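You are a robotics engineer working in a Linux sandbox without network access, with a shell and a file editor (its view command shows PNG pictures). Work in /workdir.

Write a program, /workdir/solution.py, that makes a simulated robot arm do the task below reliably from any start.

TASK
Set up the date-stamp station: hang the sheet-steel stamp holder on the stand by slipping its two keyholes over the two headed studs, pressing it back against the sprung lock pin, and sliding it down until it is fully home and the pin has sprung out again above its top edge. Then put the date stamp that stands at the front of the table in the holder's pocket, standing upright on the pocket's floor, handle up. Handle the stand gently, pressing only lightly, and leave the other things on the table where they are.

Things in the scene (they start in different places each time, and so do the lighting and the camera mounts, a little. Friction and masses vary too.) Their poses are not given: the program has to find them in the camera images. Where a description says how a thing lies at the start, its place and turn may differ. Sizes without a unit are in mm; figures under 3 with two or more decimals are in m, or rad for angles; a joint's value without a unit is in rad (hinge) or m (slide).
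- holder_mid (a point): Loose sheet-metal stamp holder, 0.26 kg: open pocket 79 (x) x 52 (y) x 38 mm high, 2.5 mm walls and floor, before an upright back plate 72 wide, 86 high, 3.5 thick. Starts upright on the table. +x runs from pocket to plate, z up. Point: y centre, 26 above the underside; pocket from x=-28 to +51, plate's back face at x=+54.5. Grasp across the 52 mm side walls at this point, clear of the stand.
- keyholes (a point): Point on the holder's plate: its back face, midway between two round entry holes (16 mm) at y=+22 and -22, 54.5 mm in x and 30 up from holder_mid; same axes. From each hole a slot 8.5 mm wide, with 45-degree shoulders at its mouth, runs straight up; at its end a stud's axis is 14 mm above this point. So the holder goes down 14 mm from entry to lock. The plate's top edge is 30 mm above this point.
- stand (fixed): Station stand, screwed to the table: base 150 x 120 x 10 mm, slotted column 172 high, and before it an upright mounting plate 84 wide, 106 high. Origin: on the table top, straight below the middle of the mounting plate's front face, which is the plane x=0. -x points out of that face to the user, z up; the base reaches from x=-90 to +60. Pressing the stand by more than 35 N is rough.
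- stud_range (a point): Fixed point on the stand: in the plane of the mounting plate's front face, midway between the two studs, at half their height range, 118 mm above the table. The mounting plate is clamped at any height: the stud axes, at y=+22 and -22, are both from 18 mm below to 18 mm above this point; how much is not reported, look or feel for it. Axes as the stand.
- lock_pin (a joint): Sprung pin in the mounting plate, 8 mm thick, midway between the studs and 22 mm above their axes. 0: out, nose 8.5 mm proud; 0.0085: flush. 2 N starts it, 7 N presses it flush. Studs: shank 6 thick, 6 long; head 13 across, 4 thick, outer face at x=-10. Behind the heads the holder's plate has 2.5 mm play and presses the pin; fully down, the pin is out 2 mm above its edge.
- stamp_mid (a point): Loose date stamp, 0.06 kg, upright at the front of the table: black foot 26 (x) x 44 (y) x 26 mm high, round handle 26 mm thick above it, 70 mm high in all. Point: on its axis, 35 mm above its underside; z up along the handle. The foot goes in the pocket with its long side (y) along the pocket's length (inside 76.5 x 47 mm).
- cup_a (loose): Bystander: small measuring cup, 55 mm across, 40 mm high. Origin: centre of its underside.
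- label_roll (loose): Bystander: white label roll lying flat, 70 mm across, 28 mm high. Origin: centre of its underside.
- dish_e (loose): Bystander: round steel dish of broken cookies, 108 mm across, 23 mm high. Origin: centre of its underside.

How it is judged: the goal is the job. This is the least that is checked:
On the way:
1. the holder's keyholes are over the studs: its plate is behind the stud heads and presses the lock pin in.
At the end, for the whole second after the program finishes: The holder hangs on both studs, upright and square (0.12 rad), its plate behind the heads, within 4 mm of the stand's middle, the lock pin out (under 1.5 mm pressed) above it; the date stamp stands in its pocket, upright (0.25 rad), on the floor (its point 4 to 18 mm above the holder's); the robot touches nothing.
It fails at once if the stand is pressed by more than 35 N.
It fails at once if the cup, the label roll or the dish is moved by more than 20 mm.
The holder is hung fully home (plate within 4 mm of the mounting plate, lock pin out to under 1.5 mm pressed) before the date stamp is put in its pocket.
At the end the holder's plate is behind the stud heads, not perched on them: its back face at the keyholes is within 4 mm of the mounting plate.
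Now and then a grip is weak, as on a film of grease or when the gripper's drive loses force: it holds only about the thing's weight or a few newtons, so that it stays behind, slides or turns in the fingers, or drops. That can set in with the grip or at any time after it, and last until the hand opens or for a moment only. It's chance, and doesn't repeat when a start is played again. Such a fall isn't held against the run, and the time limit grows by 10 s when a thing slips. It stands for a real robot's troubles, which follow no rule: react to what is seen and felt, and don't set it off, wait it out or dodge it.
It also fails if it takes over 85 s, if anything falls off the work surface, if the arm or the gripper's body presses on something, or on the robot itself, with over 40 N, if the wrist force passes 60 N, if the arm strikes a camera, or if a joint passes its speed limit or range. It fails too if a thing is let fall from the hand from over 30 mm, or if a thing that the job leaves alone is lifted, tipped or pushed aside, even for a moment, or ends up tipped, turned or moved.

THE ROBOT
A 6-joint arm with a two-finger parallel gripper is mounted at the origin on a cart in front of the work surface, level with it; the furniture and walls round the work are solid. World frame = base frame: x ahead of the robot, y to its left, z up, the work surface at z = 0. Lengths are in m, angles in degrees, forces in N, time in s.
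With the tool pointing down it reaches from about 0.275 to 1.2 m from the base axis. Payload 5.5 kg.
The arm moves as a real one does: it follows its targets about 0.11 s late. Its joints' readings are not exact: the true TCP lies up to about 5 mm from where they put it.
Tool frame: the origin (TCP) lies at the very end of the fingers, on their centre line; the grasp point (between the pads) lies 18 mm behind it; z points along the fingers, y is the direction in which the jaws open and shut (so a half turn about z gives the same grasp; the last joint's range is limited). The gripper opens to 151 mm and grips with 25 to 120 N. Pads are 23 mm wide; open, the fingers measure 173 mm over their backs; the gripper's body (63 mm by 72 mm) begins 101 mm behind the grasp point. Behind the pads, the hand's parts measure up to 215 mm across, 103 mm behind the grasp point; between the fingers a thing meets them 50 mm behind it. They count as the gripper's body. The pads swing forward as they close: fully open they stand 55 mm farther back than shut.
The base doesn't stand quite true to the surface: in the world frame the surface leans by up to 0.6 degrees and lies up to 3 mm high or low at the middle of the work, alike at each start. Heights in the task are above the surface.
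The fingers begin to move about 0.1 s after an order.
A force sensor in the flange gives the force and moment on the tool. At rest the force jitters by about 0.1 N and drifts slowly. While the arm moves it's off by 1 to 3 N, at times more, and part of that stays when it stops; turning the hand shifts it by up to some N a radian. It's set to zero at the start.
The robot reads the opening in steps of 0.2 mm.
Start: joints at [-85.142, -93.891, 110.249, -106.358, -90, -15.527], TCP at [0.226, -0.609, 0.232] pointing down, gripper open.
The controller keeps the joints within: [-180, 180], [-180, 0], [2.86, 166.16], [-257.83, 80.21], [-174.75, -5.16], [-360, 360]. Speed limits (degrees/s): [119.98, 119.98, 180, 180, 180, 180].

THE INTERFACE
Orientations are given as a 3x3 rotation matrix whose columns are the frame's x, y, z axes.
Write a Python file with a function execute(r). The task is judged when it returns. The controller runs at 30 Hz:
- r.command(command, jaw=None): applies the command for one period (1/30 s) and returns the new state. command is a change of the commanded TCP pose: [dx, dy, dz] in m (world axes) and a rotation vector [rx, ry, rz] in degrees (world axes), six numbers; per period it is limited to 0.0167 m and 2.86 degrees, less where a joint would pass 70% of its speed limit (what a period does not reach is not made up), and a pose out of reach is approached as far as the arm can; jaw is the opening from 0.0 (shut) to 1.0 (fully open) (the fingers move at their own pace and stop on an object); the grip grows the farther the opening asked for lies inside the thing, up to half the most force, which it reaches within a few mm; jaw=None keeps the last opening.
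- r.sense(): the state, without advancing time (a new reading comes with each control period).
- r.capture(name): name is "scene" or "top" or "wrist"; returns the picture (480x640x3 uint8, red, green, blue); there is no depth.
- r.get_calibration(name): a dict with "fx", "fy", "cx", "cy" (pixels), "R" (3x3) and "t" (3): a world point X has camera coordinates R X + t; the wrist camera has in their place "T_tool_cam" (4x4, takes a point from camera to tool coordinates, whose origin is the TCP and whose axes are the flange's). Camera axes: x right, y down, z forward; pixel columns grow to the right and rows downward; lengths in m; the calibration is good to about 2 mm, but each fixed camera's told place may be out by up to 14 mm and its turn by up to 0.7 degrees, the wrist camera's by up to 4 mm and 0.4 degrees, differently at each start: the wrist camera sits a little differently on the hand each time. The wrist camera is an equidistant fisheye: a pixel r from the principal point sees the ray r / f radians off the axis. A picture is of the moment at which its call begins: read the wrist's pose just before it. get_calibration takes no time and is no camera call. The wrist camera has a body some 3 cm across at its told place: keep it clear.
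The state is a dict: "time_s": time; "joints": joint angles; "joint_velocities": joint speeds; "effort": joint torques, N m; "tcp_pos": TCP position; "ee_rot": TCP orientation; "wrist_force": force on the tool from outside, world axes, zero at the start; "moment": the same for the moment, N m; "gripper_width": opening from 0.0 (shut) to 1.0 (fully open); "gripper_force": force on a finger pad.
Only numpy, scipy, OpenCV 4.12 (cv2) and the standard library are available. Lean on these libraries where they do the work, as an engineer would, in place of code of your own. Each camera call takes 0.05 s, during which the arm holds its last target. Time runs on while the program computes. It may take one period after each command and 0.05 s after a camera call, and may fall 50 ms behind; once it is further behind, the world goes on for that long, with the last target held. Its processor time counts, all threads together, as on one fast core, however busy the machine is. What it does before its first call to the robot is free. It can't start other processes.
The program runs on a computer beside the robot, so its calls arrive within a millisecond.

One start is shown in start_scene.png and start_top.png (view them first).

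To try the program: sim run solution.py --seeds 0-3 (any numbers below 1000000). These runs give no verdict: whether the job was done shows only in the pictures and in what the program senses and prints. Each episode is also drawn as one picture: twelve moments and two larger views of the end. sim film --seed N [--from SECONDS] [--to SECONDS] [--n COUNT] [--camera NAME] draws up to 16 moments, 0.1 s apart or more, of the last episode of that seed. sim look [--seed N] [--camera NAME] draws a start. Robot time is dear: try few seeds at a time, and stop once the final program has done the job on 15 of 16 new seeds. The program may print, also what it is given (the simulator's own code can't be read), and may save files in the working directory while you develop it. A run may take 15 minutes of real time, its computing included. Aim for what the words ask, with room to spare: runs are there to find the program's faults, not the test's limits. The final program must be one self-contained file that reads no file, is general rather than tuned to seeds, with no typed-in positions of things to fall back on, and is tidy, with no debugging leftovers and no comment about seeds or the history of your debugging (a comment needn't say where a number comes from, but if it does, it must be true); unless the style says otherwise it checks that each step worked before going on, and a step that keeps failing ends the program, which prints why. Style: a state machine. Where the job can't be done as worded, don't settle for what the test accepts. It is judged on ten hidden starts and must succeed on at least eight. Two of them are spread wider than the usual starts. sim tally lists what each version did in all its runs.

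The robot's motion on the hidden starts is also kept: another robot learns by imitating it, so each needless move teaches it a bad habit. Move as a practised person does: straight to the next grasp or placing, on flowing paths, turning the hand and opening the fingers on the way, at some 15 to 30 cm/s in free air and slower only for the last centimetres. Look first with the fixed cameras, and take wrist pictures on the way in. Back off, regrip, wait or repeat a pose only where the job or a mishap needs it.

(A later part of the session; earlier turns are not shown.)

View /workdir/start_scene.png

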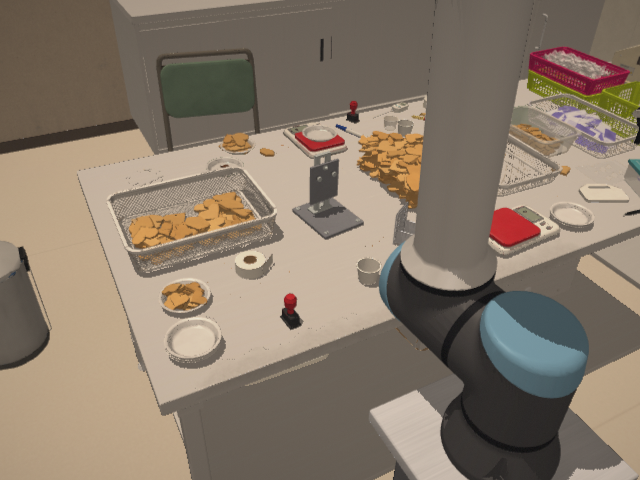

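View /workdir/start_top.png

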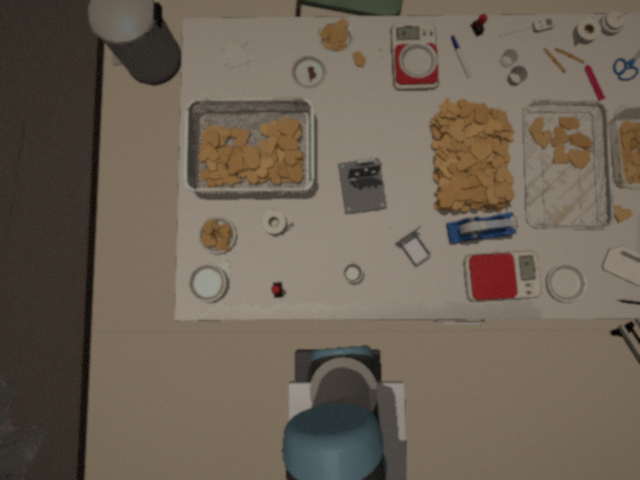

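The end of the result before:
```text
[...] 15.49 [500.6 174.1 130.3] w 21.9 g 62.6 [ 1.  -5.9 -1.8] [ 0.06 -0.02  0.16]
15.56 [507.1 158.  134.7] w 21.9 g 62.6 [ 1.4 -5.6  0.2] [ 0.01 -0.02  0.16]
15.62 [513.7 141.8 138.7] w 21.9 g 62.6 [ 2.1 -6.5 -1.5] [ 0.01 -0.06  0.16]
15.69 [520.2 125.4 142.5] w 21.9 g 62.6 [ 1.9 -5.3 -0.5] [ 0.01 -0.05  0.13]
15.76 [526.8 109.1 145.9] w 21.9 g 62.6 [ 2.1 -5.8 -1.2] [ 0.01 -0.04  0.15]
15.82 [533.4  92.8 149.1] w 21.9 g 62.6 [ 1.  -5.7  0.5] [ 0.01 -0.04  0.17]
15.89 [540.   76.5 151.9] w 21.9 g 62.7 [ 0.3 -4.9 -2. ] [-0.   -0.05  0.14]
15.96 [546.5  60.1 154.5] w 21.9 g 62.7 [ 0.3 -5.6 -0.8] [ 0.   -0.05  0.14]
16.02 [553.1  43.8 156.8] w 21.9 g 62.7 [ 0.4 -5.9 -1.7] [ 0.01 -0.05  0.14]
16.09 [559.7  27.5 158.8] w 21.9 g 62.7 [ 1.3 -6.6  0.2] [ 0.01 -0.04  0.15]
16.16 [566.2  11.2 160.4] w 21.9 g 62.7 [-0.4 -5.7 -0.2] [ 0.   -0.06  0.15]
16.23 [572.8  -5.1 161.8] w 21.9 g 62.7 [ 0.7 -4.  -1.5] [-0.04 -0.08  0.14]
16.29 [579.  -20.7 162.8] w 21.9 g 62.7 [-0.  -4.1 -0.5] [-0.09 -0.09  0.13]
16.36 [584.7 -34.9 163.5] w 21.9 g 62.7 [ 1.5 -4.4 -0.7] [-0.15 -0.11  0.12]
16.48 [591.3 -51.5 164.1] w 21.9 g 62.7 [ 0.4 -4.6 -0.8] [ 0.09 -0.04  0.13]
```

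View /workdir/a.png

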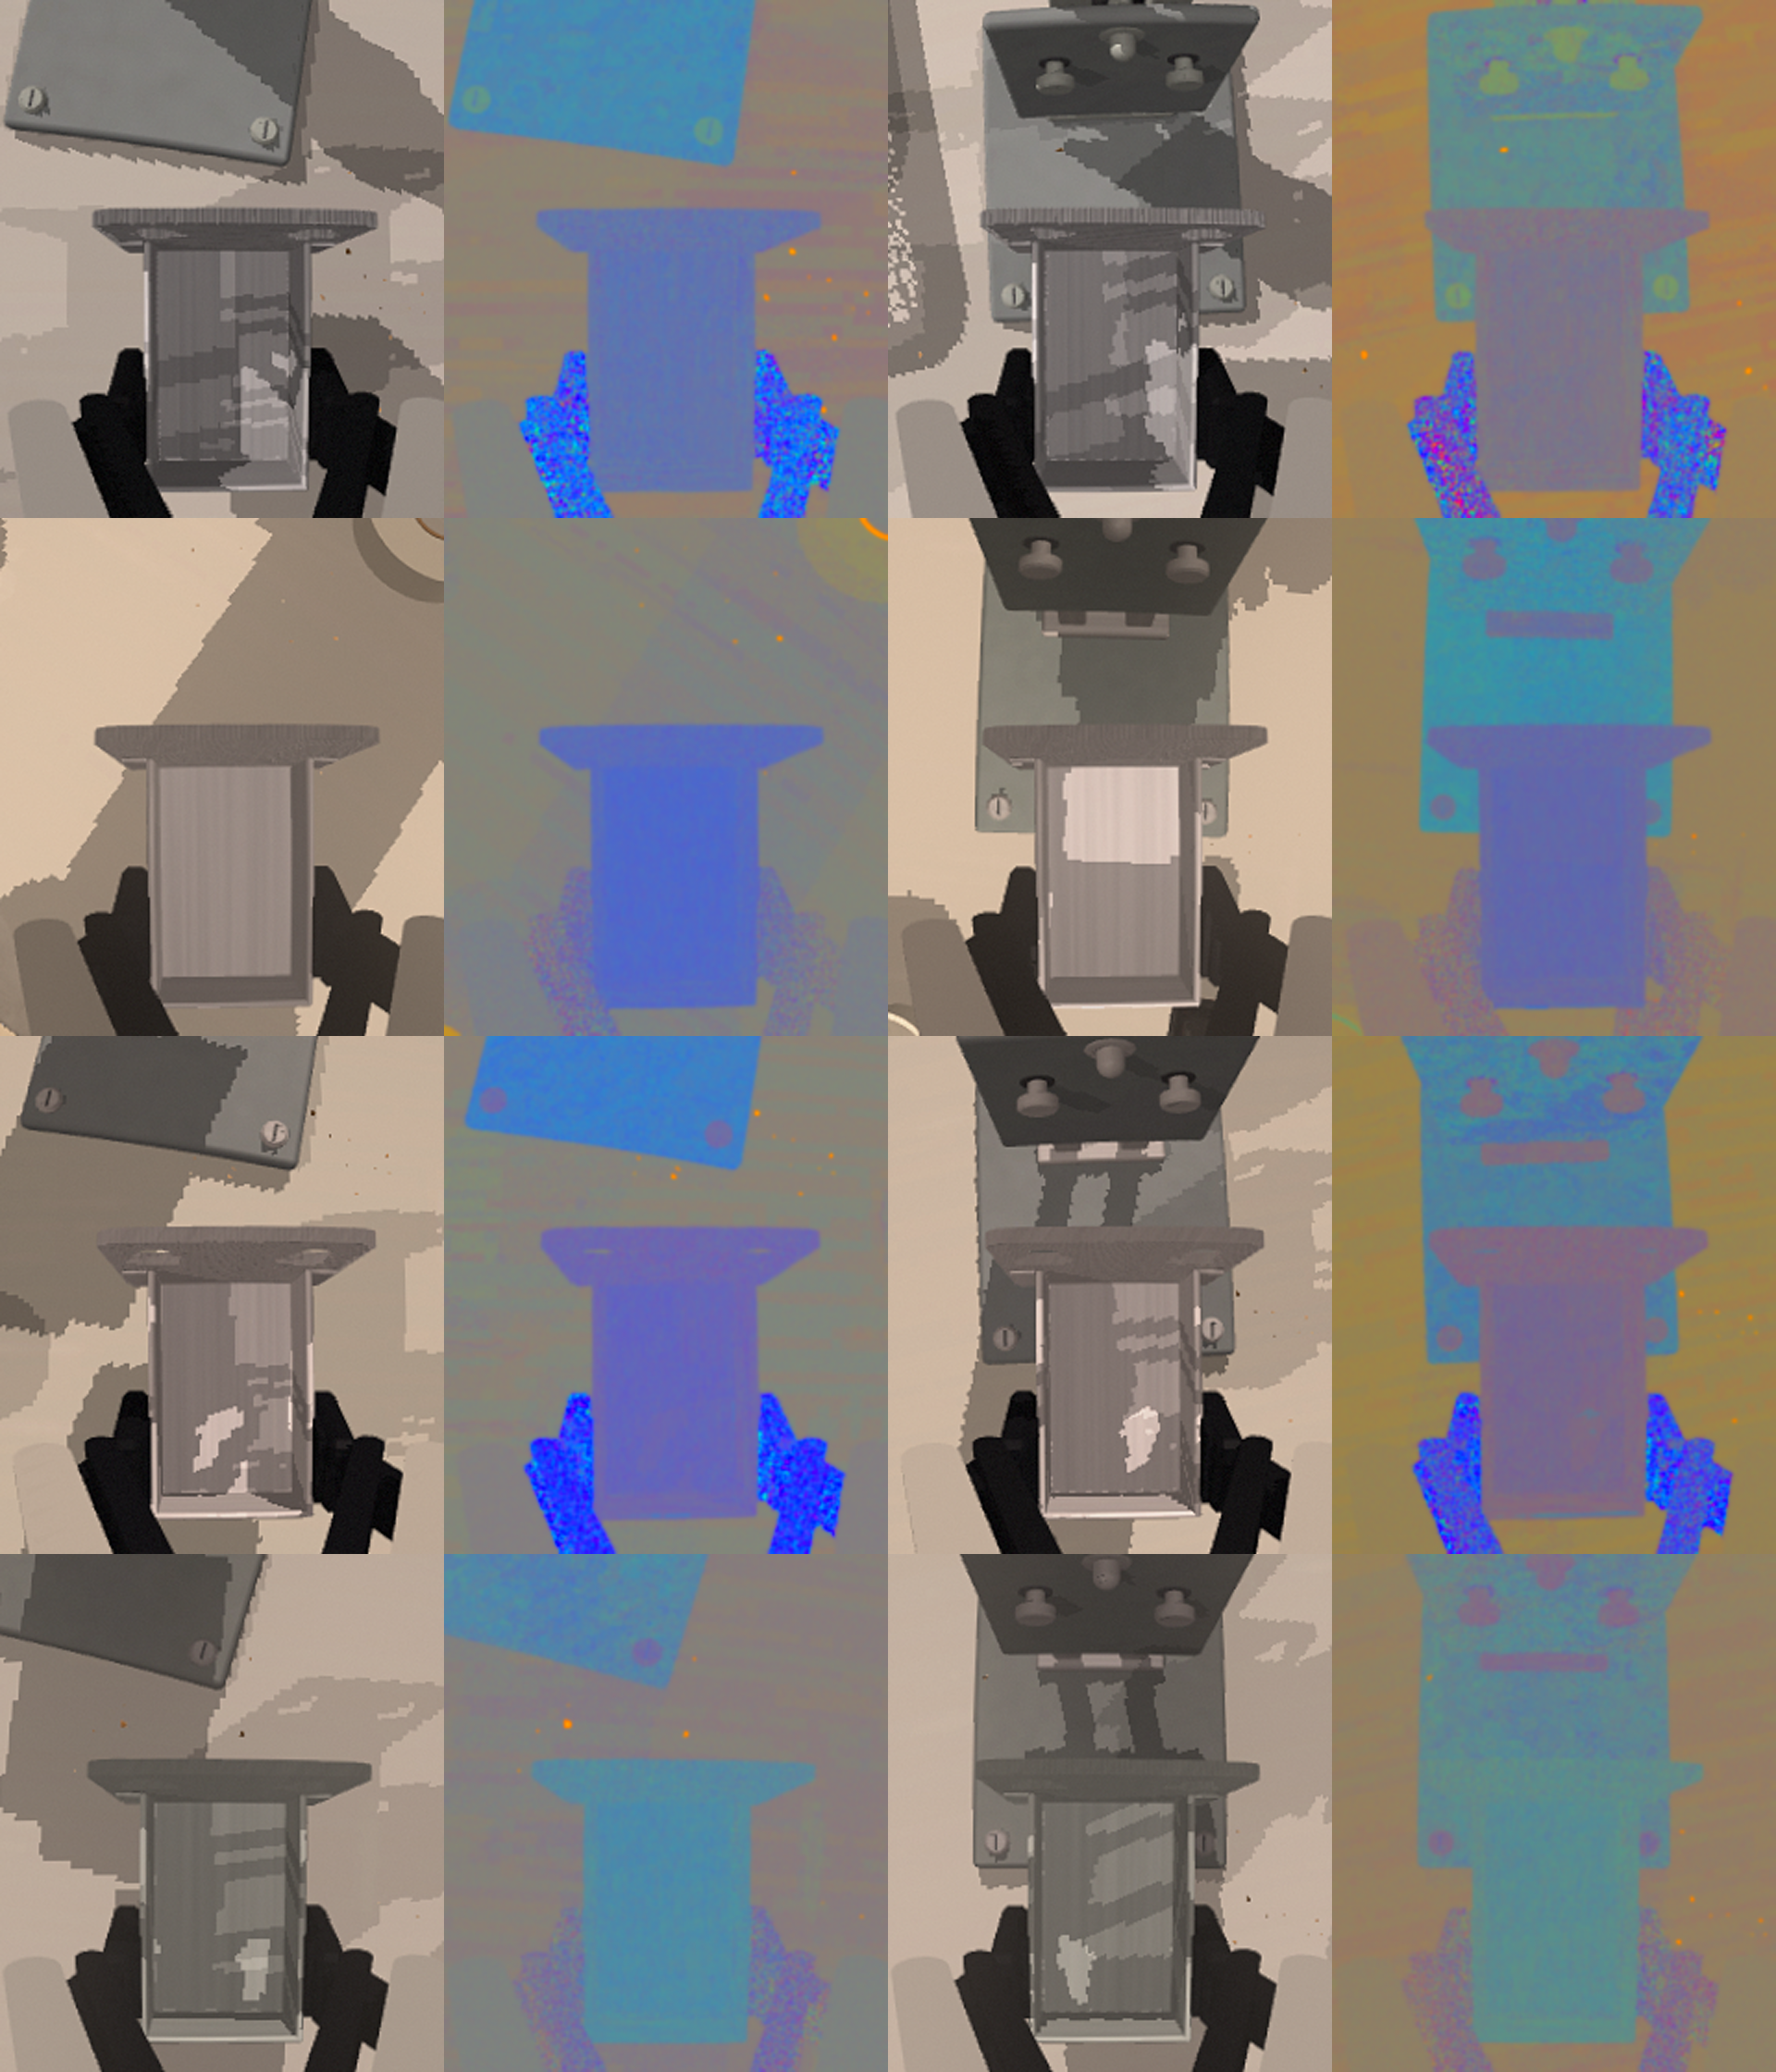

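```bash
cd /workdir && ls && cat -n lib.py
```

```bash
cd /workdir && cat -n job.py
```

```bash
cd /workdir && for f in wrap.py fault.py f1.py off.py tr.py sheet.py; do echo "## $f"; cat $f; done; ls d; sim tally
```

```text
a.png
a0.png
a1.png
a2.png
b.png
cap.py
d
dev.py
ex.py
f1.py
fault.py
job.py
kin.py
lib.py
looks
o.txt
off.py
pics
sheet.py
start_scene.png
start_top.png
t1.py
t10.py
t2.py
t3.py
t4.py
t5.py
t6.py
t6.txt
t7.py
t8.py
t9.py
top.py
tr.py
vis.py
wrap.py
     1	"""Hang the stamp holder on its stand, then put the date stamp in its pocket.
     2	
     3	The overhead camera finds the three things roughly. On each approach the wrist camera fits edge
     4	models of them, so that holder and studs are measured by the same camera and its mounting error
     5	cancels. The last millimetres are done by feel. The job is a state machine (class Job).
     6	"""
     7	from collections import Counter
     8	
     9	import cv2
    10	import numpy as np
    11	from numpy.linalg import inv, norm
    12	from scipy.optimize import least_squares
    13	from scipy.spatial.transform import Rotation
    14	
    15	MM = 1e-3
    16	DEG = np.pi / 180
    17	DT = 1 / 30
    18	ARM_LAG = 0.11
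    19	
    20	JAW_SPAN = 151 * MM
    21	FIRM_GRIP = 15.0                # N on a pad
    22	CRUISE = 0.27
    23	TURN_RATE = 60 * DEG
    24	PAD = np.array([0, 0, -24]) * MM   # pad centre in the tool frame, fingers open to the holder's width
    25	HAND_TILT = 18 * DEG            # fingers lean toward the stand, which brings the studs into view
    26	WRIST_TO_TCP = 0.40
    27	MIN_WRIST_RADIUS = 0.28
    28	RIGHTING_TILT = 60 * DEG
    29	
    30	HOLDER_WIDTH = 52 * MM
    31	HOLDER_OPENING = 66 * MM
    32	HOLDER_MID_HEIGHT = 26 * MM
    33	KEYHOLES = np.array([54.5, 0, 30]) * MM
    34	SLOT_TRAVEL = 14 * MM
    35	STUD_HEIGHT = 118 * MM
    36	VIEWING_GAP = 62 * MM           # between the plates when the studs are first measured
    37	CARRY_CLEARANCE = 82 * MM       # under the carried holder: clears the standing stamp
    38	
    39	STAMP_OPENING = 56 * MM
    40	KNOB_HEIGHT = 57 * MM
    41	STAMP_TCP_HEIGHT = 39 * MM
    42	POCKET_SPOT = np.array([9, 0, -23.5]) * MM
    43	
    44	
    45	# ---------------------------------------------------------------- geometry
    46	
    47	def frame(pos=(0, 0, 0), yaw=0.0, pitch=0.0, roll=0.0):
    48	    T = np.eye(4)
    49	    T[:3, :3] = Rotation.from_euler("ZYX", [yaw, pitch, roll]).as_matrix()
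    50	    T[:3, 3] = pos
    51	    return T
    52	
    53	
    54	def nudge(v):
    55	    """The transform given by a shift and a rotation vector."""
    56	    T = np.eye(4)
    57	    T[:3, :3], T[:3, 3] = cv2.Rodrigues(v[3:])[0], v[:3]
    58	    return T
    59	
    60	
    61	def apply(T, points):
    62	    return points @ T[:3, :3].T + T[:3, 3]
    63	
    64	
    65	def angles(T):
    66	    return Rotation.from_matrix(T[:3, :3]).as_euler("ZYX")
    67	
    68	
    69	def unit(v):
    70	    return v / (norm(v, axis=-1, keepdims=True) + 1e-12)
    71	
    72	
    73	def raised(T, dz):
    74	    return frame((0, 0, dz)) @ T
    75	
    76	
    77	DOWN = frame(roll=np.pi)
    78	
    79	
    80	def tool_pose(state):
    81	    T = np.eye(4)
    82	    T[:3, :3], T[:3, 3] = state["ee_rot"], state["tcp_pos"]
    83	    return T
    84	
    85	
    86	# ---------------------------------------------------------------- edge models
    87	# A model's edges(eye, up) gives points on the edges seen from eye and, at each, the direction
    88	# toward the brighter side, all in the thing's own frame.
    89	
    90	def as_boxes(rows):
    91	    """Rows of (x0, x1, y0, y1, z0, z1) in mm, as an array of low and high corners."""
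    92	    return np.array(rows, float).reshape(-1, 3, 2).transpose(0, 2, 1) * MM
    93	
    94	
    95	def cast(boxes, eye, points):
    96	    """First hits of the rays from eye through points: depth (1 at the point), box and face normal."""
    97	    d = points - eye
    98	    d = np.where(abs(d) < 1e-9, 1e-9, d)[:, None, :]
    99	    a, b = (boxes[:, 0] - eye) / d, (boxes[:, 1] - eye) / d
   100	    near = np.minimum(a, b)
   101	    depth = near.max(2)
   102	    depth[(depth > np.maximum(a, b).min(2)) | (depth < 0)] = np.inf
   103	    box, rows = depth.argmin(1), np.arange(len(points))
   104	    return depth[rows, box], box, -np.eye(3)[near[rows, box].argmax(1)] * np.sign(d[:, 0])
   105	
   106	
   107	def outline(cloud, eye, step):
   108	    """Evenly spaced points on the silhouette of a convex cloud, and their outward normals."""
   109	    centre = cloud.mean(0)
   110	    z = unit(centre - eye)
   111	    x = unit(np.cross(z, [0, 1, 0.01]))
   112	    d = cloud - eye
   113	    flat = 1000 * np.c_[d @ x, d @ np.cross(z, x)] / (d @ z)[:, None]
   114	    hull = cloud[cv2.convexHull(flat.astype(np.float32), returnPoints=False)[:, 0]]
   115	    sides = np.roll(hull, -1, 0) - hull
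   116	    normals = np.cross(sides, unit(hull - eye))
   117	    lengths = norm(normals, axis=1)
   118	    ends = np.cumsum(lengths)
   119	    s = np.arange(step / 2, ends[-1], step)
   120	    i = np.searchsorted(ends, s)
   121	    points = hull[i] + sides[i] * (1 - (ends[i] - s) / lengths[i])[:, None]
   122	    normals = unit(normals[i])
   123	    return points, normals * np.sign(np.sum(normals * (points - centre), 1))[:, None]
   124	
   125	
   126	class BoxModel:
   127	    """A thing made of boxes. The table and upward faces look bright, except for the dark boxes."""
   128	
   129	    def __init__(self, boxes, dark, step):
   130	        self.boxes, self.dark = as_boxes(boxes), np.isin(np.arange(len(boxes)), dark)
   131	        points, tangents = [], []
   132	        for box in self.boxes:
   133	            for axis, i, j in np.ndindex(3, 2, 2):
   134	                n = int((box[1, axis] - box[0, axis]) / step)
   135	                p = np.empty((n, 3))
   136	                p[:, axis] = np.linspace(*box[:, axis], n + 2)[1:-1]
   137	                p[:, axis - 1], p[:, axis - 2] = box[i, axis - 1], box[j, axis - 2]
   138	                points.append(p)
   139	                tangents.append(np.tile(np.eye(3)[axis], (n, 1)))
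   140	        self.points, self.tangents = np.vstack(points), np.vstack(tangents)
   141	        self.thinning = np.arange(len(self.points)) * 0.618 % 1
   142	
   143	    def edges(self, eye, up):
   144	        normals = np.cross(self.tangents, unit(self.points - eye))
   145	        keep = (norm(normals, axis=1) > self.thinning) & (cast(self.boxes, eye, self.points)[0] > 0.998)
   146	        points, normals = self.points[keep], unit(normals[keep])
   147	        contrast = np.zeros(len(points))
   148	        for side in (1, -1):
   149	            depth, box, face = cast(self.boxes, eye, points + side * 0.7 * MM * normals)
   150	            contrast += side * (np.isinf(depth) | ((face @ up > 0.7) & ~self.dark[box]))
   151	        return points[contrast != 0], (normals * contrast[:, None])[contrast != 0]
   152	
   153	
   154	class HolderModel(BoxModel):
   155	    """The holder. Its plate's rounded top corners are sampled densely: they tell its distance best."""
   156	
   157	    def __init__(self, dark):
   158	        super().__init__([(51, 54.5, -36, 36, -26, 60), (-28, 51, -26, 26, -26, -23.5),
   159	                          (-25.5, 51, 23.5, 26, -23.5, 12), (-25.5, 51, -26, -23.5, -23.5, 12),
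   160	                          (-28, -25.5, -26, 26, -23.5, 12)], dark, step=3 * MM)
   161	        radius = 8
   162	        rim = [(36, -26)] + [(36 - radius + radius * np.cos(a), 60 - radius + radius * np.sin(a))
   163	                             for a in np.linspace(0, np.pi / 2, 10)]
   164	        self.plate = np.array([(x, side * y, z) for x in (51, 54.5) for side in (-1, 1) for y, z in rim]) * MM
   165	
   166	    def edges(self, eye, up):
   167	        def at_corner(p):
   168	            return (abs(p[:, 1]) > 29 * MM) & (p[:, 2] > 50 * MM)
   169	
   170	        points, normals = super().edges(eye, up)
   171	        rim, outward = outline(self.plate, eye, 0.3 * MM)
   172	        return (np.vstack([points[~at_corner(points)], rim[at_corner(rim)]]),
   173	                np.vstack([normals[~at_corner(points)], outward[at_corner(rim)]]))
   174	
   175	
   176	class MountModel:
   177	    """Bright stud heads and lock pin on the dark mounting plate; origin midway between the studs."""
   178	
   179	    def __init__(self):
   180	        a = np.linspace(0, 2 * np.pi, 48, endpoint=False)
   181	
   182	        def turned(profile, y, z):
   183	            return np.vstack([np.c_[np.full(48, x), y + r * np.cos(a), z + r * np.sin(a)]
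   184	                              for x, r in profile]) * MM
   185	
   186	        self.heads = [turned([(-10, 5.6), (-8.6, 6.3), (-6.3, 6.3)], y, 0) for y in (-22, 22)]
   187	        nose = [(-3.1 - 4 * np.sin(b), 4 * np.cos(b)) for b in np.linspace(0, 1.5, 6)]
   188	        self.pin = turned([(0, 4)] + nose, 0, 22)
   189	        radius = 2.6
   190	        low, high = np.array([0, -42, -71]) + radius, np.array([6, 42, 35]) - radius
   191	        ball = unit(np.array(list(np.ndindex(3, 3, 3))[1:], float)) * radius
   192	        self.plate = np.vstack([np.where(corner, high + ball, low - ball)
   193	                                for corner in np.ndindex(2, 2, 2)]) * MM
   194	
   195	    def edges(self, eye, up):
   196	        parts = []
   197	        for head in self.heads:
   198	            p, n = outline(head, eye, 0.9 * MM)
   199	            off_shank = (abs(abs(p[:, 1]) - 22 * MM) > 3.5 * MM) | (p[:, 0] < -8 * MM)
   200	            parts.append((p[off_shank], -n[off_shank]))
   201	        p, n = outline(self.pin, eye, 0.9 * MM)
   202	        proud = p[:, 0] < -2 * MM
   203	        parts.append((p[proud], -n[proud]))
   204	        p, n = outline(self.plate, eye, 2 * MM)
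   205	        off_column = (p[:, 2] < 20 * MM) | (abs(p[:, 1]) > 26 * MM)
   206	        parts.append((p[off_column], n[off_column]))
   207	        return tuple(np.vstack(part) for part in zip(*parts))
   208	
   209	
   210	HOLDER = HolderModel(dark=[0])
   211	TOPPLED_HOLDER = HolderModel(dark=[])
   212	BASE = BoxModel([(-90, 60, -60, 60, 0, 10)], dark=[0], step=4 * MM)
   213	FOOT = BoxModel([(-22, 22, -13, 13, 0, 24)], dark=[0], step=2 * MM)     # x along its long side
   214	MOUNT = MountModel()
   215	
   216	
   217	# ---------------------------------------------------------------- overhead camera
   218	
   219	def tints(image):
   220	    """Two colour channels that do not depend on brightness."""
   221	    to_tints = np.array([[-0.707, 0, 0.707], [-0.408, 0.816, -0.408]], np.float32)
   222	    return cv2.transform(cv2.log(image.astype(np.float32) + 4), to_tints)
   223	
   224	
   225	def edge_grain(channels):
   226	    """Direction of the edges in any channel, as vectors at twice their angle, and their energy."""
   227	    gx, gy = (np.atleast_3d(cv2.Sobel(channels, -1, *order, scale=1 / 8)) for order in ((1, 0), (0, 1)))
   228	    return np.dstack([(gx * gx - gy * gy).sum(2), 2 * (gx * gy).sum(2)]), (gx * gx + gy * gy).sum(2)
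   229	
   230	
   231	def red_blobs(image):
   232	    """Centre and area of each red patch; orange ones are left out."""
   233	    r, g, b = cv2.split(image.astype(np.float32))
   234	    red = (r > 1.55 * g + 8) & (r - g > 4 * (g - b))
   235	    _, _, stats, centres = cv2.connectedComponentsWithStats(red.astype(np.uint8))
   236	    return list(zip(centres[1:], stats[1:, cv2.CC_STAT_AREA]))
   237	
   238	
   239	class Overhead:
   240	    """The top picture as a map of the table within reach."""
   241	    CELL = 2.5 * MM
   242	    CORNER = np.array([0.24, -0.46])
   243	    SIZE = (260, 380)
   244	    scores = []  #DBG
   245	
   246	    def __init__(self, robot):
   247	        self.image, self.cal = robot.capture("top"), robot.get_calibration("top")
   248	
   249	    def map(self, height):
   250	        c = self.cal
   251	        K = np.array([[c["fx"], 0, c["cx"]], [0, c["fy"], c["cy"]], [0, 0, 1]])
   252	        H = K @ np.c_[c["R"][:, :2] * self.CELL, c["R"] @ np.r_[self.CORNER, height] + c["t"]]
   253	        return cv2.warpPerspective(self.image, H, self.SIZE, flags=cv2.INTER_LINEAR | cv2.WARP_INVERSE_MAP,
   254	                                   borderMode=cv2.BORDER_REPLICATE).astype(np.float32)
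   255	
   256	    def template(self, shape, half, yaw):
   257	        """A square picture of rectangles (x0, x1, half width, weight) in mm, turned by yaw."""
   258	        n = int(half / self.CELL)
   259	        X, Y = np.meshgrid(*[np.arange(-n, n + 1) * self.CELL / MM] * 2)
   260	        u, v = np.cos(yaw) * X + np.sin(yaw) * Y, np.cos(yaw) * Y - np.sin(yaw) * X
   261	        picture = sum(w * np.clip(np.min([u - x0, x1 - u, hy - abs(v)], 0) * MM / self.CELL + 0.5, 0, 1)
   262	                      for x0, x1, hy, w in shape)
   263	        return cv2.GaussianBlur(picture.astype(np.float32), (0, 0), 1.0)
   264	
   265	    def find(self, height, darkness, dark_shape, shape, half, yaws):
   266	        """Pose of a steel thing by three cues: its dark pattern, its tint and its straight outline."""
   267	        picture = self.map(height)
   268	        gray, tint = picture.mean(2), tints(cv2.GaussianBlur(picture, (0, 0), 0.8))
   269	        tint -= np.median(tint, (0, 1))
   270	        plain = cv2.erode((norm(tint, axis=2) < 0.2).astype(np.float32), np.ones((5, 5)))[..., None]
   271	        tint *= plain
   272	        dark = darkness(gray)
   273	        grain, energy = edge_grain(cv2.GaussianBlur(np.dstack([np.log(gray + 5), 3 * tint]), (0, 0), 0.7))
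   274	        grain = plain * cv2.GaussianBlur(grain, (0, 0), 0.7) / (cv2.GaussianBlur(energy, (0, 0), 0.7) + 2e-4)[..., None]
   275	        n = int(half / self.CELL)
   276	        window = (2 * n + 1, 2 * n + 1)
   277	        variance = (cv2.blur(tint ** 2, window) - cv2.blur(tint, window) ** 2).sum(2)[n:-n, n:-n]
   278	        spread = np.sqrt(variance + 0.006 ** 2) * window[0] ** 2
   279	        clutter = 1 - cv2.blur(plain, (n, n))[n:-n, n:-n]
   280	        found = []
   281	        for yaw in yaws * DEG:
   282	            body = self.template(shape, half, yaw)
   283	            body_grain, body_energy = edge_grain(body[..., None])
   284	            pattern = cv2.matchTemplate(dark, self.template(dark_shape, half, yaw), cv2.TM_CCOEFF_NORMED)
   285	            colour = np.hypot(*[cv2.matchTemplate(channel, body, cv2.TM_CCOEFF) for channel in cv2.split(tint)])
   286	            edges = cv2.matchTemplate(grain, body_grain, cv2.TM_CCORR) / body_energy.sum()
   287	            _, score, _, at = cv2.minMaxLoc((pattern + colour / (spread * body.std()) + 3 * edges) / 5 - 0.6 * clutter)
   288	            found.append((score, yaw, at))
   289	        score, yaw, at = max(found)
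   290	        self.scores.append(score)  #DBG
   291	        return frame(np.r_[self.CORNER + (np.array(at) + n) * self.CELL, 0], yaw) if score > 0.35 else None
   292	
   293	    def stand(self):
   294	        base, plate = (-90, 60, 60, 1), (0, 25, 42, 0.7)
   295	        return self.find(10 * MM, np.negative, [base, plate], [base], 110 * MM, np.arange(-36, 37, 6))
< truncated lines 332-344 >
...log = np.log(cv2.GaussianBlur(self.map(10 * MM).mean(2), (0, 0), 1.0) + 5)
   309	        smooth = (cv2.morphologyEx(log, cv2.MORPH_GRADIENT, np.ones((3, 3))) < 0.085).astype(np.uint8)
   310	        footprint = apply(holder, np.array([(-40, -40, 0), (70, -58, 0), (70, 58, 0), (-40, 40, 0)]) * MM)
   311	        cv2.fillConvexPoly(smooth, ((footprint[:, :2] - self.CORNER) / self.CELL).astype(np.int32), 1)
   312	        room = cv2.distanceTransform(smooth, cv2.DIST_L2, 3) * self.CELL
   313	        return self.CORNER + np.indices(room.shape)[::-1].reshape(2, -1).T * self.CELL, room.ravel()
   314	
   315	    def stamp(self):
   316	        """The stamp is the knob-sized red patch nearest the table's front."""
   317	        knobs = [centre for centre, area in red_blobs(self.map(KNOB_HEIGHT)) if 20 < area < 200]
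   318	        if not knobs:
   319	            return None
   320	        at = min(knobs, key=lambda centre: centre[0])
   321	        patch = cv2.getRectSubPix(self.map(18 * MM), (33, 33), tuple(at))[..., 1]
   322	
   323	        def likeness(yaw):
   324	            foot = self.template([(-22, 22, 13, 1)], 33 * MM, yaw)
   325	            return cv2.matchTemplate(-np.log(patch + 5), foot, cv2.TM_CCOEFF_NORMED).max()
   326	
   327	        return frame(np.r_[self.CORNER + at * self.CELL, 0], max(np.arange(-90, 90, 10) * DEG, key=likeness))
   328	
   329	
   330	# ---------------------------------------------------------------- wrist camera
   331	
   332	class View:
   333	    """One wrist picture and the pose it was taken from."""
   334	
   335	    def __init__(self, image, state, cal):
   336	        self.image, self.mount = image, cal["T_tool_cam"]
   337	        self.focal, self.centre = np.array([cal["fx"], cal["fy"]]), np.array([cal["cx"], cal["cy"]])
   338	        self.tool = tool_pose(state)
   339	        self.pose = self.tool @ self.mount
   340	        self.gray = cv2.GaussianBlur(cv2.cvtColor(image.astype(np.float32), cv2.COLOR_RGB2GRAY), (0, 0), 0.6)
   341	        w = state["gripper_width"] * JAW_SPAN / 2 / MM
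   342	        fingers = as_boxes([(-13, 13, w - 1, w + 16, -60, -4), (-13, 13, -w - 16, 1 - w, -60, -4),
   343	                            (-22, 22, w + 4, 110, -130, -35), (-22, 22, -110, -w - 4, -130, -35),
   344	                            (-30, 12, -110, 110, -200, -95)])
   345	        self.screens = {"fingers": (fingers, self.mount)}
   346	
   347	    def hide_behind(self, model, pose_in_camera):
   348	        """From now on, ignore the other models' edges that this thing covers."""
   349	        self.screens[model] = model.boxes + np.array([[-2], [2]]) * MM, inv(pose_in_camera)
   350	
   351	    def project(self, points):
   352	        """Pixels of points in camera coordinates."""
   353	        rho = np.hypot(points[:, 0], points[:, 1]) + 1e-12
   354	        return points[:, :2] * (np.arctan2(rho, points[:, 2]) / rho)[:, None] * self.focal + self.centre
   355	
   356	    def pixel(self, point):
   357	        return self.project(apply(inv(self.pose), point[None]))[0]
   358	
   359	    def ray(self, pixel):
   360	        v = (pixel - self.centre) / self.focal
   361	        return self.pose[:3, :3] @ np.r_[unit(v) * np.sin(norm(v)), np.cos(norm(v))]
   362	
   363	    def on_plane(self, pixel, z):
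   364	        ray = self.ray(pixel)
   365	        return self.pose[:3, 3] + ray * (z - self.pose[2, 3]) / ray[2]
   366	
   367	    def edges(self, model, pose):
   368	        """The model's unhidden edge points, their pixels and their bright sides in the picture."""
   369	        M = inv(self.pose) @ pose
   370	        points, normals = model.edges(inv(M)[:3, 3], pose[2, :3])
   371	        pixels = self.project(apply(M, points))
   372	        sides = unit(self.project(apply(M, points + 0.2 * MM * normals)) - pixels)
   373	        seen = (pixels > 6).all(1) & (pixels < np.array(self.gray.shape[::-1]) - 7).all(1)
   374	        for owner, (boxes, from_camera) in self.screens.items():
   375	            if owner is not model:
   376	                seen &= cast(boxes, from_camera[:3, 3], apply(from_camera @ M, points))[0] > 1
   377	        return points[seen], pixels[seen], sides[seen]
   378	
   379	    def sample(self, pixels):
   380	        xy = pixels.astype(np.float32)
   381	        return cv2.remap(self.gray, xy[..., 0], xy[..., 1], cv2.INTER_LINEAR, borderMode=cv2.BORDER_REPLICATE)
   382	
   383	    def snap(self, pixels, sides, reach):
   384	        """Move each pixel across its edge to a nearby step toward bright; also says where one was found."""
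   385	        s = np.arange(-reach - 1, reach + 1.01, 0.5)
   386	        lines = pixels[:, None] + s[None, :, None] * sides[:, None]
   387	        along = (sides[:, ::-1] * [1, -1])[:, None]
   388	        profile = sum(self.sample(lines + k * along) for k in (-0.8, 0, 0.8)) / 3
   389	        slope, s = profile[:, 2:] - profile[:, :-2], s[2:-2]
   390	        a, b, c = slope[:, :-2], slope[:, 1:-1], slope[:, 2:]
   391	        merit = ((b >= a) & (b > c) & (b > 3)) * np.sqrt(abs(b)) * np.exp(-(s / reach) ** 2)
   392	        best = np.arange(len(pixels)), merit.argmax(1)
   393	        a, b, c = a[best], b[best], c[best]
   394	        offset = s[best[1]] + 0.25 * (a - c) / np.minimum(a - 2 * b + c, -1e-6)
   395	        return pixels + offset[:, None] * sides, merit[best] > 0
   396	
   397	    def search(self, model, poses, reach, pause=lambda: None):
   398	        """Slide each pose up to reach pixels over the picture; returns the best score and pose."""
   399	        log = np.log(cv2.GaussianBlur(self.gray, (0, 0), 0.9) + 10)
   400	        gx, gy = cv2.Sobel(log, -1, 1, 0, scale=1 / 8), cv2.Sobel(log, -1, 0, 1, scale=1 / 8)
   401	        length = np.sqrt(gx * gx + gy * gy + 0.03 ** 2)
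   402	        field = np.pad([gx / length, gy / length], ((0, 0), (reach, reach), (reach, reach)))
   403	        size = 2 * reach + 1
   404	        best = 0.0, poses[0]
   405	        for k, pose in enumerate(poses):
   406	            if k % 4 == 1:
   407	                pause()
   408	            points, pixels, sides = self.edges(model, pose)
   409	            if len(points) < 20:
   410	                continue
   411	            votes = np.zeros((size, size), np.float32)
   412	            for (u, v), (su, sv) in zip(np.rint(pixels).astype(int), sides.tolist()):
   413	                votes += su * field[0, v:v + size, u:u + size] + sv * field[1, v:v + size, u:u + size]
   414	            _, score, _, at = cv2.minMaxLoc(votes / (len(points) + 10))
   415	            if score > best[0]:
   416	                middle = apply(pose, points.mean(0))
   417	                moved = self.on_plane(self.pixel(middle) + at - reach, middle[2])
   418	                best = score, frame(moved - middle) @ pose
   419	        return best
   420	
   421	    def fit(self, model, guess, slack_mm, slack_deg, pause=lambda: None, reaches=(4, 2.5, 1.5)):
   422	        """Refine a pose, given how uncertain it is along and about the thing's own axes.
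   423	
   424	        Returns the pose and the share of the model's edges that were found.
   425	        """
   426	        slack = np.r_[np.multiply(slack_mm, MM), np.multiply(slack_deg, DEG)]
   427	        to_camera = inv(self.pose)
   428	
   429	        def pose(x):
   430	            return guess @ nudge(x * slack)
   431	
   432	        def errors(x):
   433	            return np.sum((self.project(apply(to_camera @ pose(x), points)) - hits) * sides, 1)
   434	
   435	        def residuals(x, scale):
   436	            e = errors(x)
   437	            return np.r_[np.sign(e) * scale * np.sqrt(np.log1p((e / scale) ** 2)) / 0.7, x]
   438	
   439	        x = np.zeros(6)
   440	        for reach in reaches:
   441	            points, pixels, sides = self.edges(model, pose(x))
   442	            if len(points) < 20:
   443	                return guess, 0.0
   444	            hits, found = self.snap(pixels, sides, reach)
   445	            points, hits, sides = points[found], hits[found], sides[found]
   446	            x = least_squares(residuals, x, args=(reach / 4,), method="lm", max_nfev=80, xtol=1e-3, ftol=1e-4).x
   447	            pause()
   448	        return pose(x), np.sum(abs(errors(x)) < 0.8) / len(found)
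   449	
   450	    def knob(self, near, tolerance):
   451	        """Where the stamp's red knob is seen at the height of near, if within tolerance of it."""
   452	        area = np.pi * (13 * MM / norm(near - self.pose[:3, 3]) * self.focal[0]) ** 2
   453	        spots = [self.on_plane(centre, near[2]) for centre, size in red_blobs(self.image)
   454	                 if 0.45 < size / area < 2.6]
   455	        return min((p for p in spots if norm(p - near) < tolerance), key=lambda p: norm(p - near), default=None)
   456	
   457	
   458	
   459	# ---------------------------------------------------------------- arm
   460	
   461	class Mishap(Exception):
   462	    """A step did not work; the job goes on from the given state."""
   463	
   464	    def __init__(self, why, state):
   465	        super().__init__(why)
   466	        self.state = state
   467	
   468	
   469	def stroke(change, seconds, bow):
   470	    """Per-period steps of one smooth change of the commanded pose, bowed sideways by bow."""
   471	    n = max(1, round(seconds / DT))
   472	    t = (np.arange(n) + 0.5) * DT
   473	    speed = np.sin(np.pi / 2 * np.minimum(np.minimum(t, t[::-1]) / min(0.6, n * DT / 2), 1)) ** 2
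   474	    s = np.r_[0, np.cumsum(speed) / speed.sum()][:, None]
   475	    return list(np.diff(s * change + 4 * s * (1 - s) * np.r_[bow, 0, 0, 0], axis=0))
   476	
   477	
   478	class Arm:
   479	    """Moves the tool as a sum of overlapping strokes, so corners round off and corrections blend in.
   480	
   481	    Poses are kept as (x, y, z, yaw, pitch, roll), with zero angles for the tool pointing down.
   482	    """
   483	
   484	    def __init__(self, robot):
   485	        self.robot, self.cal = robot, robot.get_calibration("wrist")
   486	        self.state = robot.sense()
   487	        self.strokes, self.jaw, self.watch = [], None, None
   488	        self.forces = [self.state["wrist_force"]]
   489	        self.commanded = np.r_[self.state["tcp_pos"], angles(self.pose @ DOWN)]
   490	
   491	    @property
   492	    def pose(self):
   493	        return tool_pose(self.state)
   494	
   495	    @property
   496	    def opening(self):
   497	        return self.state["gripper_width"] * JAW_SPAN
   498	
   499	    @property
   500	    def goal(self):
   501	        return self.commanded + sum(np.sum(steps, 0) for steps in self.strokes)
   502	
   503	    @property
   504	    def time_left(self):
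   505	        return DT * max((len(steps) for steps in self.strokes), default=0)
   506	
   507	    @property
   508	    def firm(self):
   509	        return self.state["gripper_force"] > FIRM_GRIP
   510	
   511	    def force(self, periods=1):
   512	        return np.mean(self.forces[-periods:], 0)
   513	
   514	    def set_jaws(self, opening):
   515	        self.jaw = opening / JAW_SPAN
   516	
   517	    def move(self, pose, speed=CRUISE, seconds=None, bow=(0, 0, 0)):
   518	        """Add a stroke after which all strokes together end at pose."""
   519	        change = np.r_[pose[:3, 3], angles(pose @ DOWN)] - self.goal
   520	        if seconds is None:
   521	            cruising = max(norm(change[:3]) / speed, norm(change[3:]) / TURN_RATE)
   522	            seconds = cruising + min(0.6, 0.2 + cruising)
   523	        self.strokes.append(stroke(change, seconds, bow))
   524	
   525	    def correct(self, pose):
   526	        """Shift the end of the motion under way to pose."""
   527	        distance = norm(pose[:3, 3] - self.goal[:3])
   528	        self.move(pose, seconds=max(min(self.time_left, 0.6), 0.2 + distance / 0.08))
   529	
   530	    def step(self, shift=(0, 0, 0)):
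   531	        """Run one control period, with an extra shift of the tool if given."""
   532	        change = np.r_[shift, 0, 0, 0] + sum(steps.pop(0) for steps in self.strokes)
   533	        self.strokes = [steps for steps in self.strokes if steps]
   534	        before, after = Rotation.from_euler("ZYX", [self.commanded[3:], (self.commanded + change)[3:]])
   535	        self.commanded = self.commanded + change
   536	        self.state = self.robot.command(np.r_[change[:3], (after * before.inv()).as_rotvec(degrees=True)], self.jaw)
   537	        self.forces.append(self.state["wrist_force"])
   538	        if self.watch:
   539	            self.watch()
   540	
   541	    def lower(self, lowest, speed, load):
   542	        """Go down until the tool bears load more than now, or the TCP is at lowest; says if it touched."""
   543	        self.wait(2 * DT)
   544	        rest = self.force(2)[2]
   545	
   546	        def touching():
   547	            return self.force()[2] - rest > load
   548	
   549	        self.feel(lambda: np.array([0, 0, -speed]), lambda: touching() or self.pose[2, 3] < lowest, 8.0)
   550	        return touching()
   551	
   552	    def run(self, until_left=0.0):
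   553	        while self.time_left > until_left + 1e-6:
   554	            self.step()
   555	
   556	    def wait(self, seconds):
   557	        for _ in range(round(seconds / DT)):
   558	            self.step()
   559	
   560	    def brake(self):
   561	        """Drop the planned motion and slow to a stop."""
   562	        speed = sum(steps[0] for steps in self.strokes) + np.zeros(6)
   563	        self.strokes = [[speed * share for share in (0.7, 0.45, 0.2)]]
   564	
   565	    def feel(self, velocity, done, seconds):
   566	        """Move at velocity() until done(), then take back what the lagging arm has yet to follow."""
   567	        for _ in range(round(seconds / DT)):
   568	            v = velocity()
   569	            self.step(v * DT)
   570	            if done():
   571	                self.step(-v * ARM_LAG)
   572	                return True
   573	        return False
   574	
   575	    def look(self):
   576	        state = self.robot.sense()
   577	        return View(self.robot.capture("wrist"), state, self.cal)
   578	
   579	    def close(self):
   580	        """Shut the fingers until they stop; returns the opening."""
   581	        self.set_jaws(0)
   582	        widths = []
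   583	        while len(widths) < 45:
   584	            self.step()
   585	            widths.append(self.opening)
   586	            if len(widths) > 2 and widths[-3] - widths[-1] < 0.3 * MM and (self.firm or len(widths) > 12):
   587	                break
   588	        return self.opening
   589	
   590	    def release(self, opening):
   591	        self.watch = None
   592	        self.set_jaws(opening)
   593	        for _ in range(30):
   594	            self.step()
   595	            if self.opening > opening - 10 * MM:
   596	                break
```

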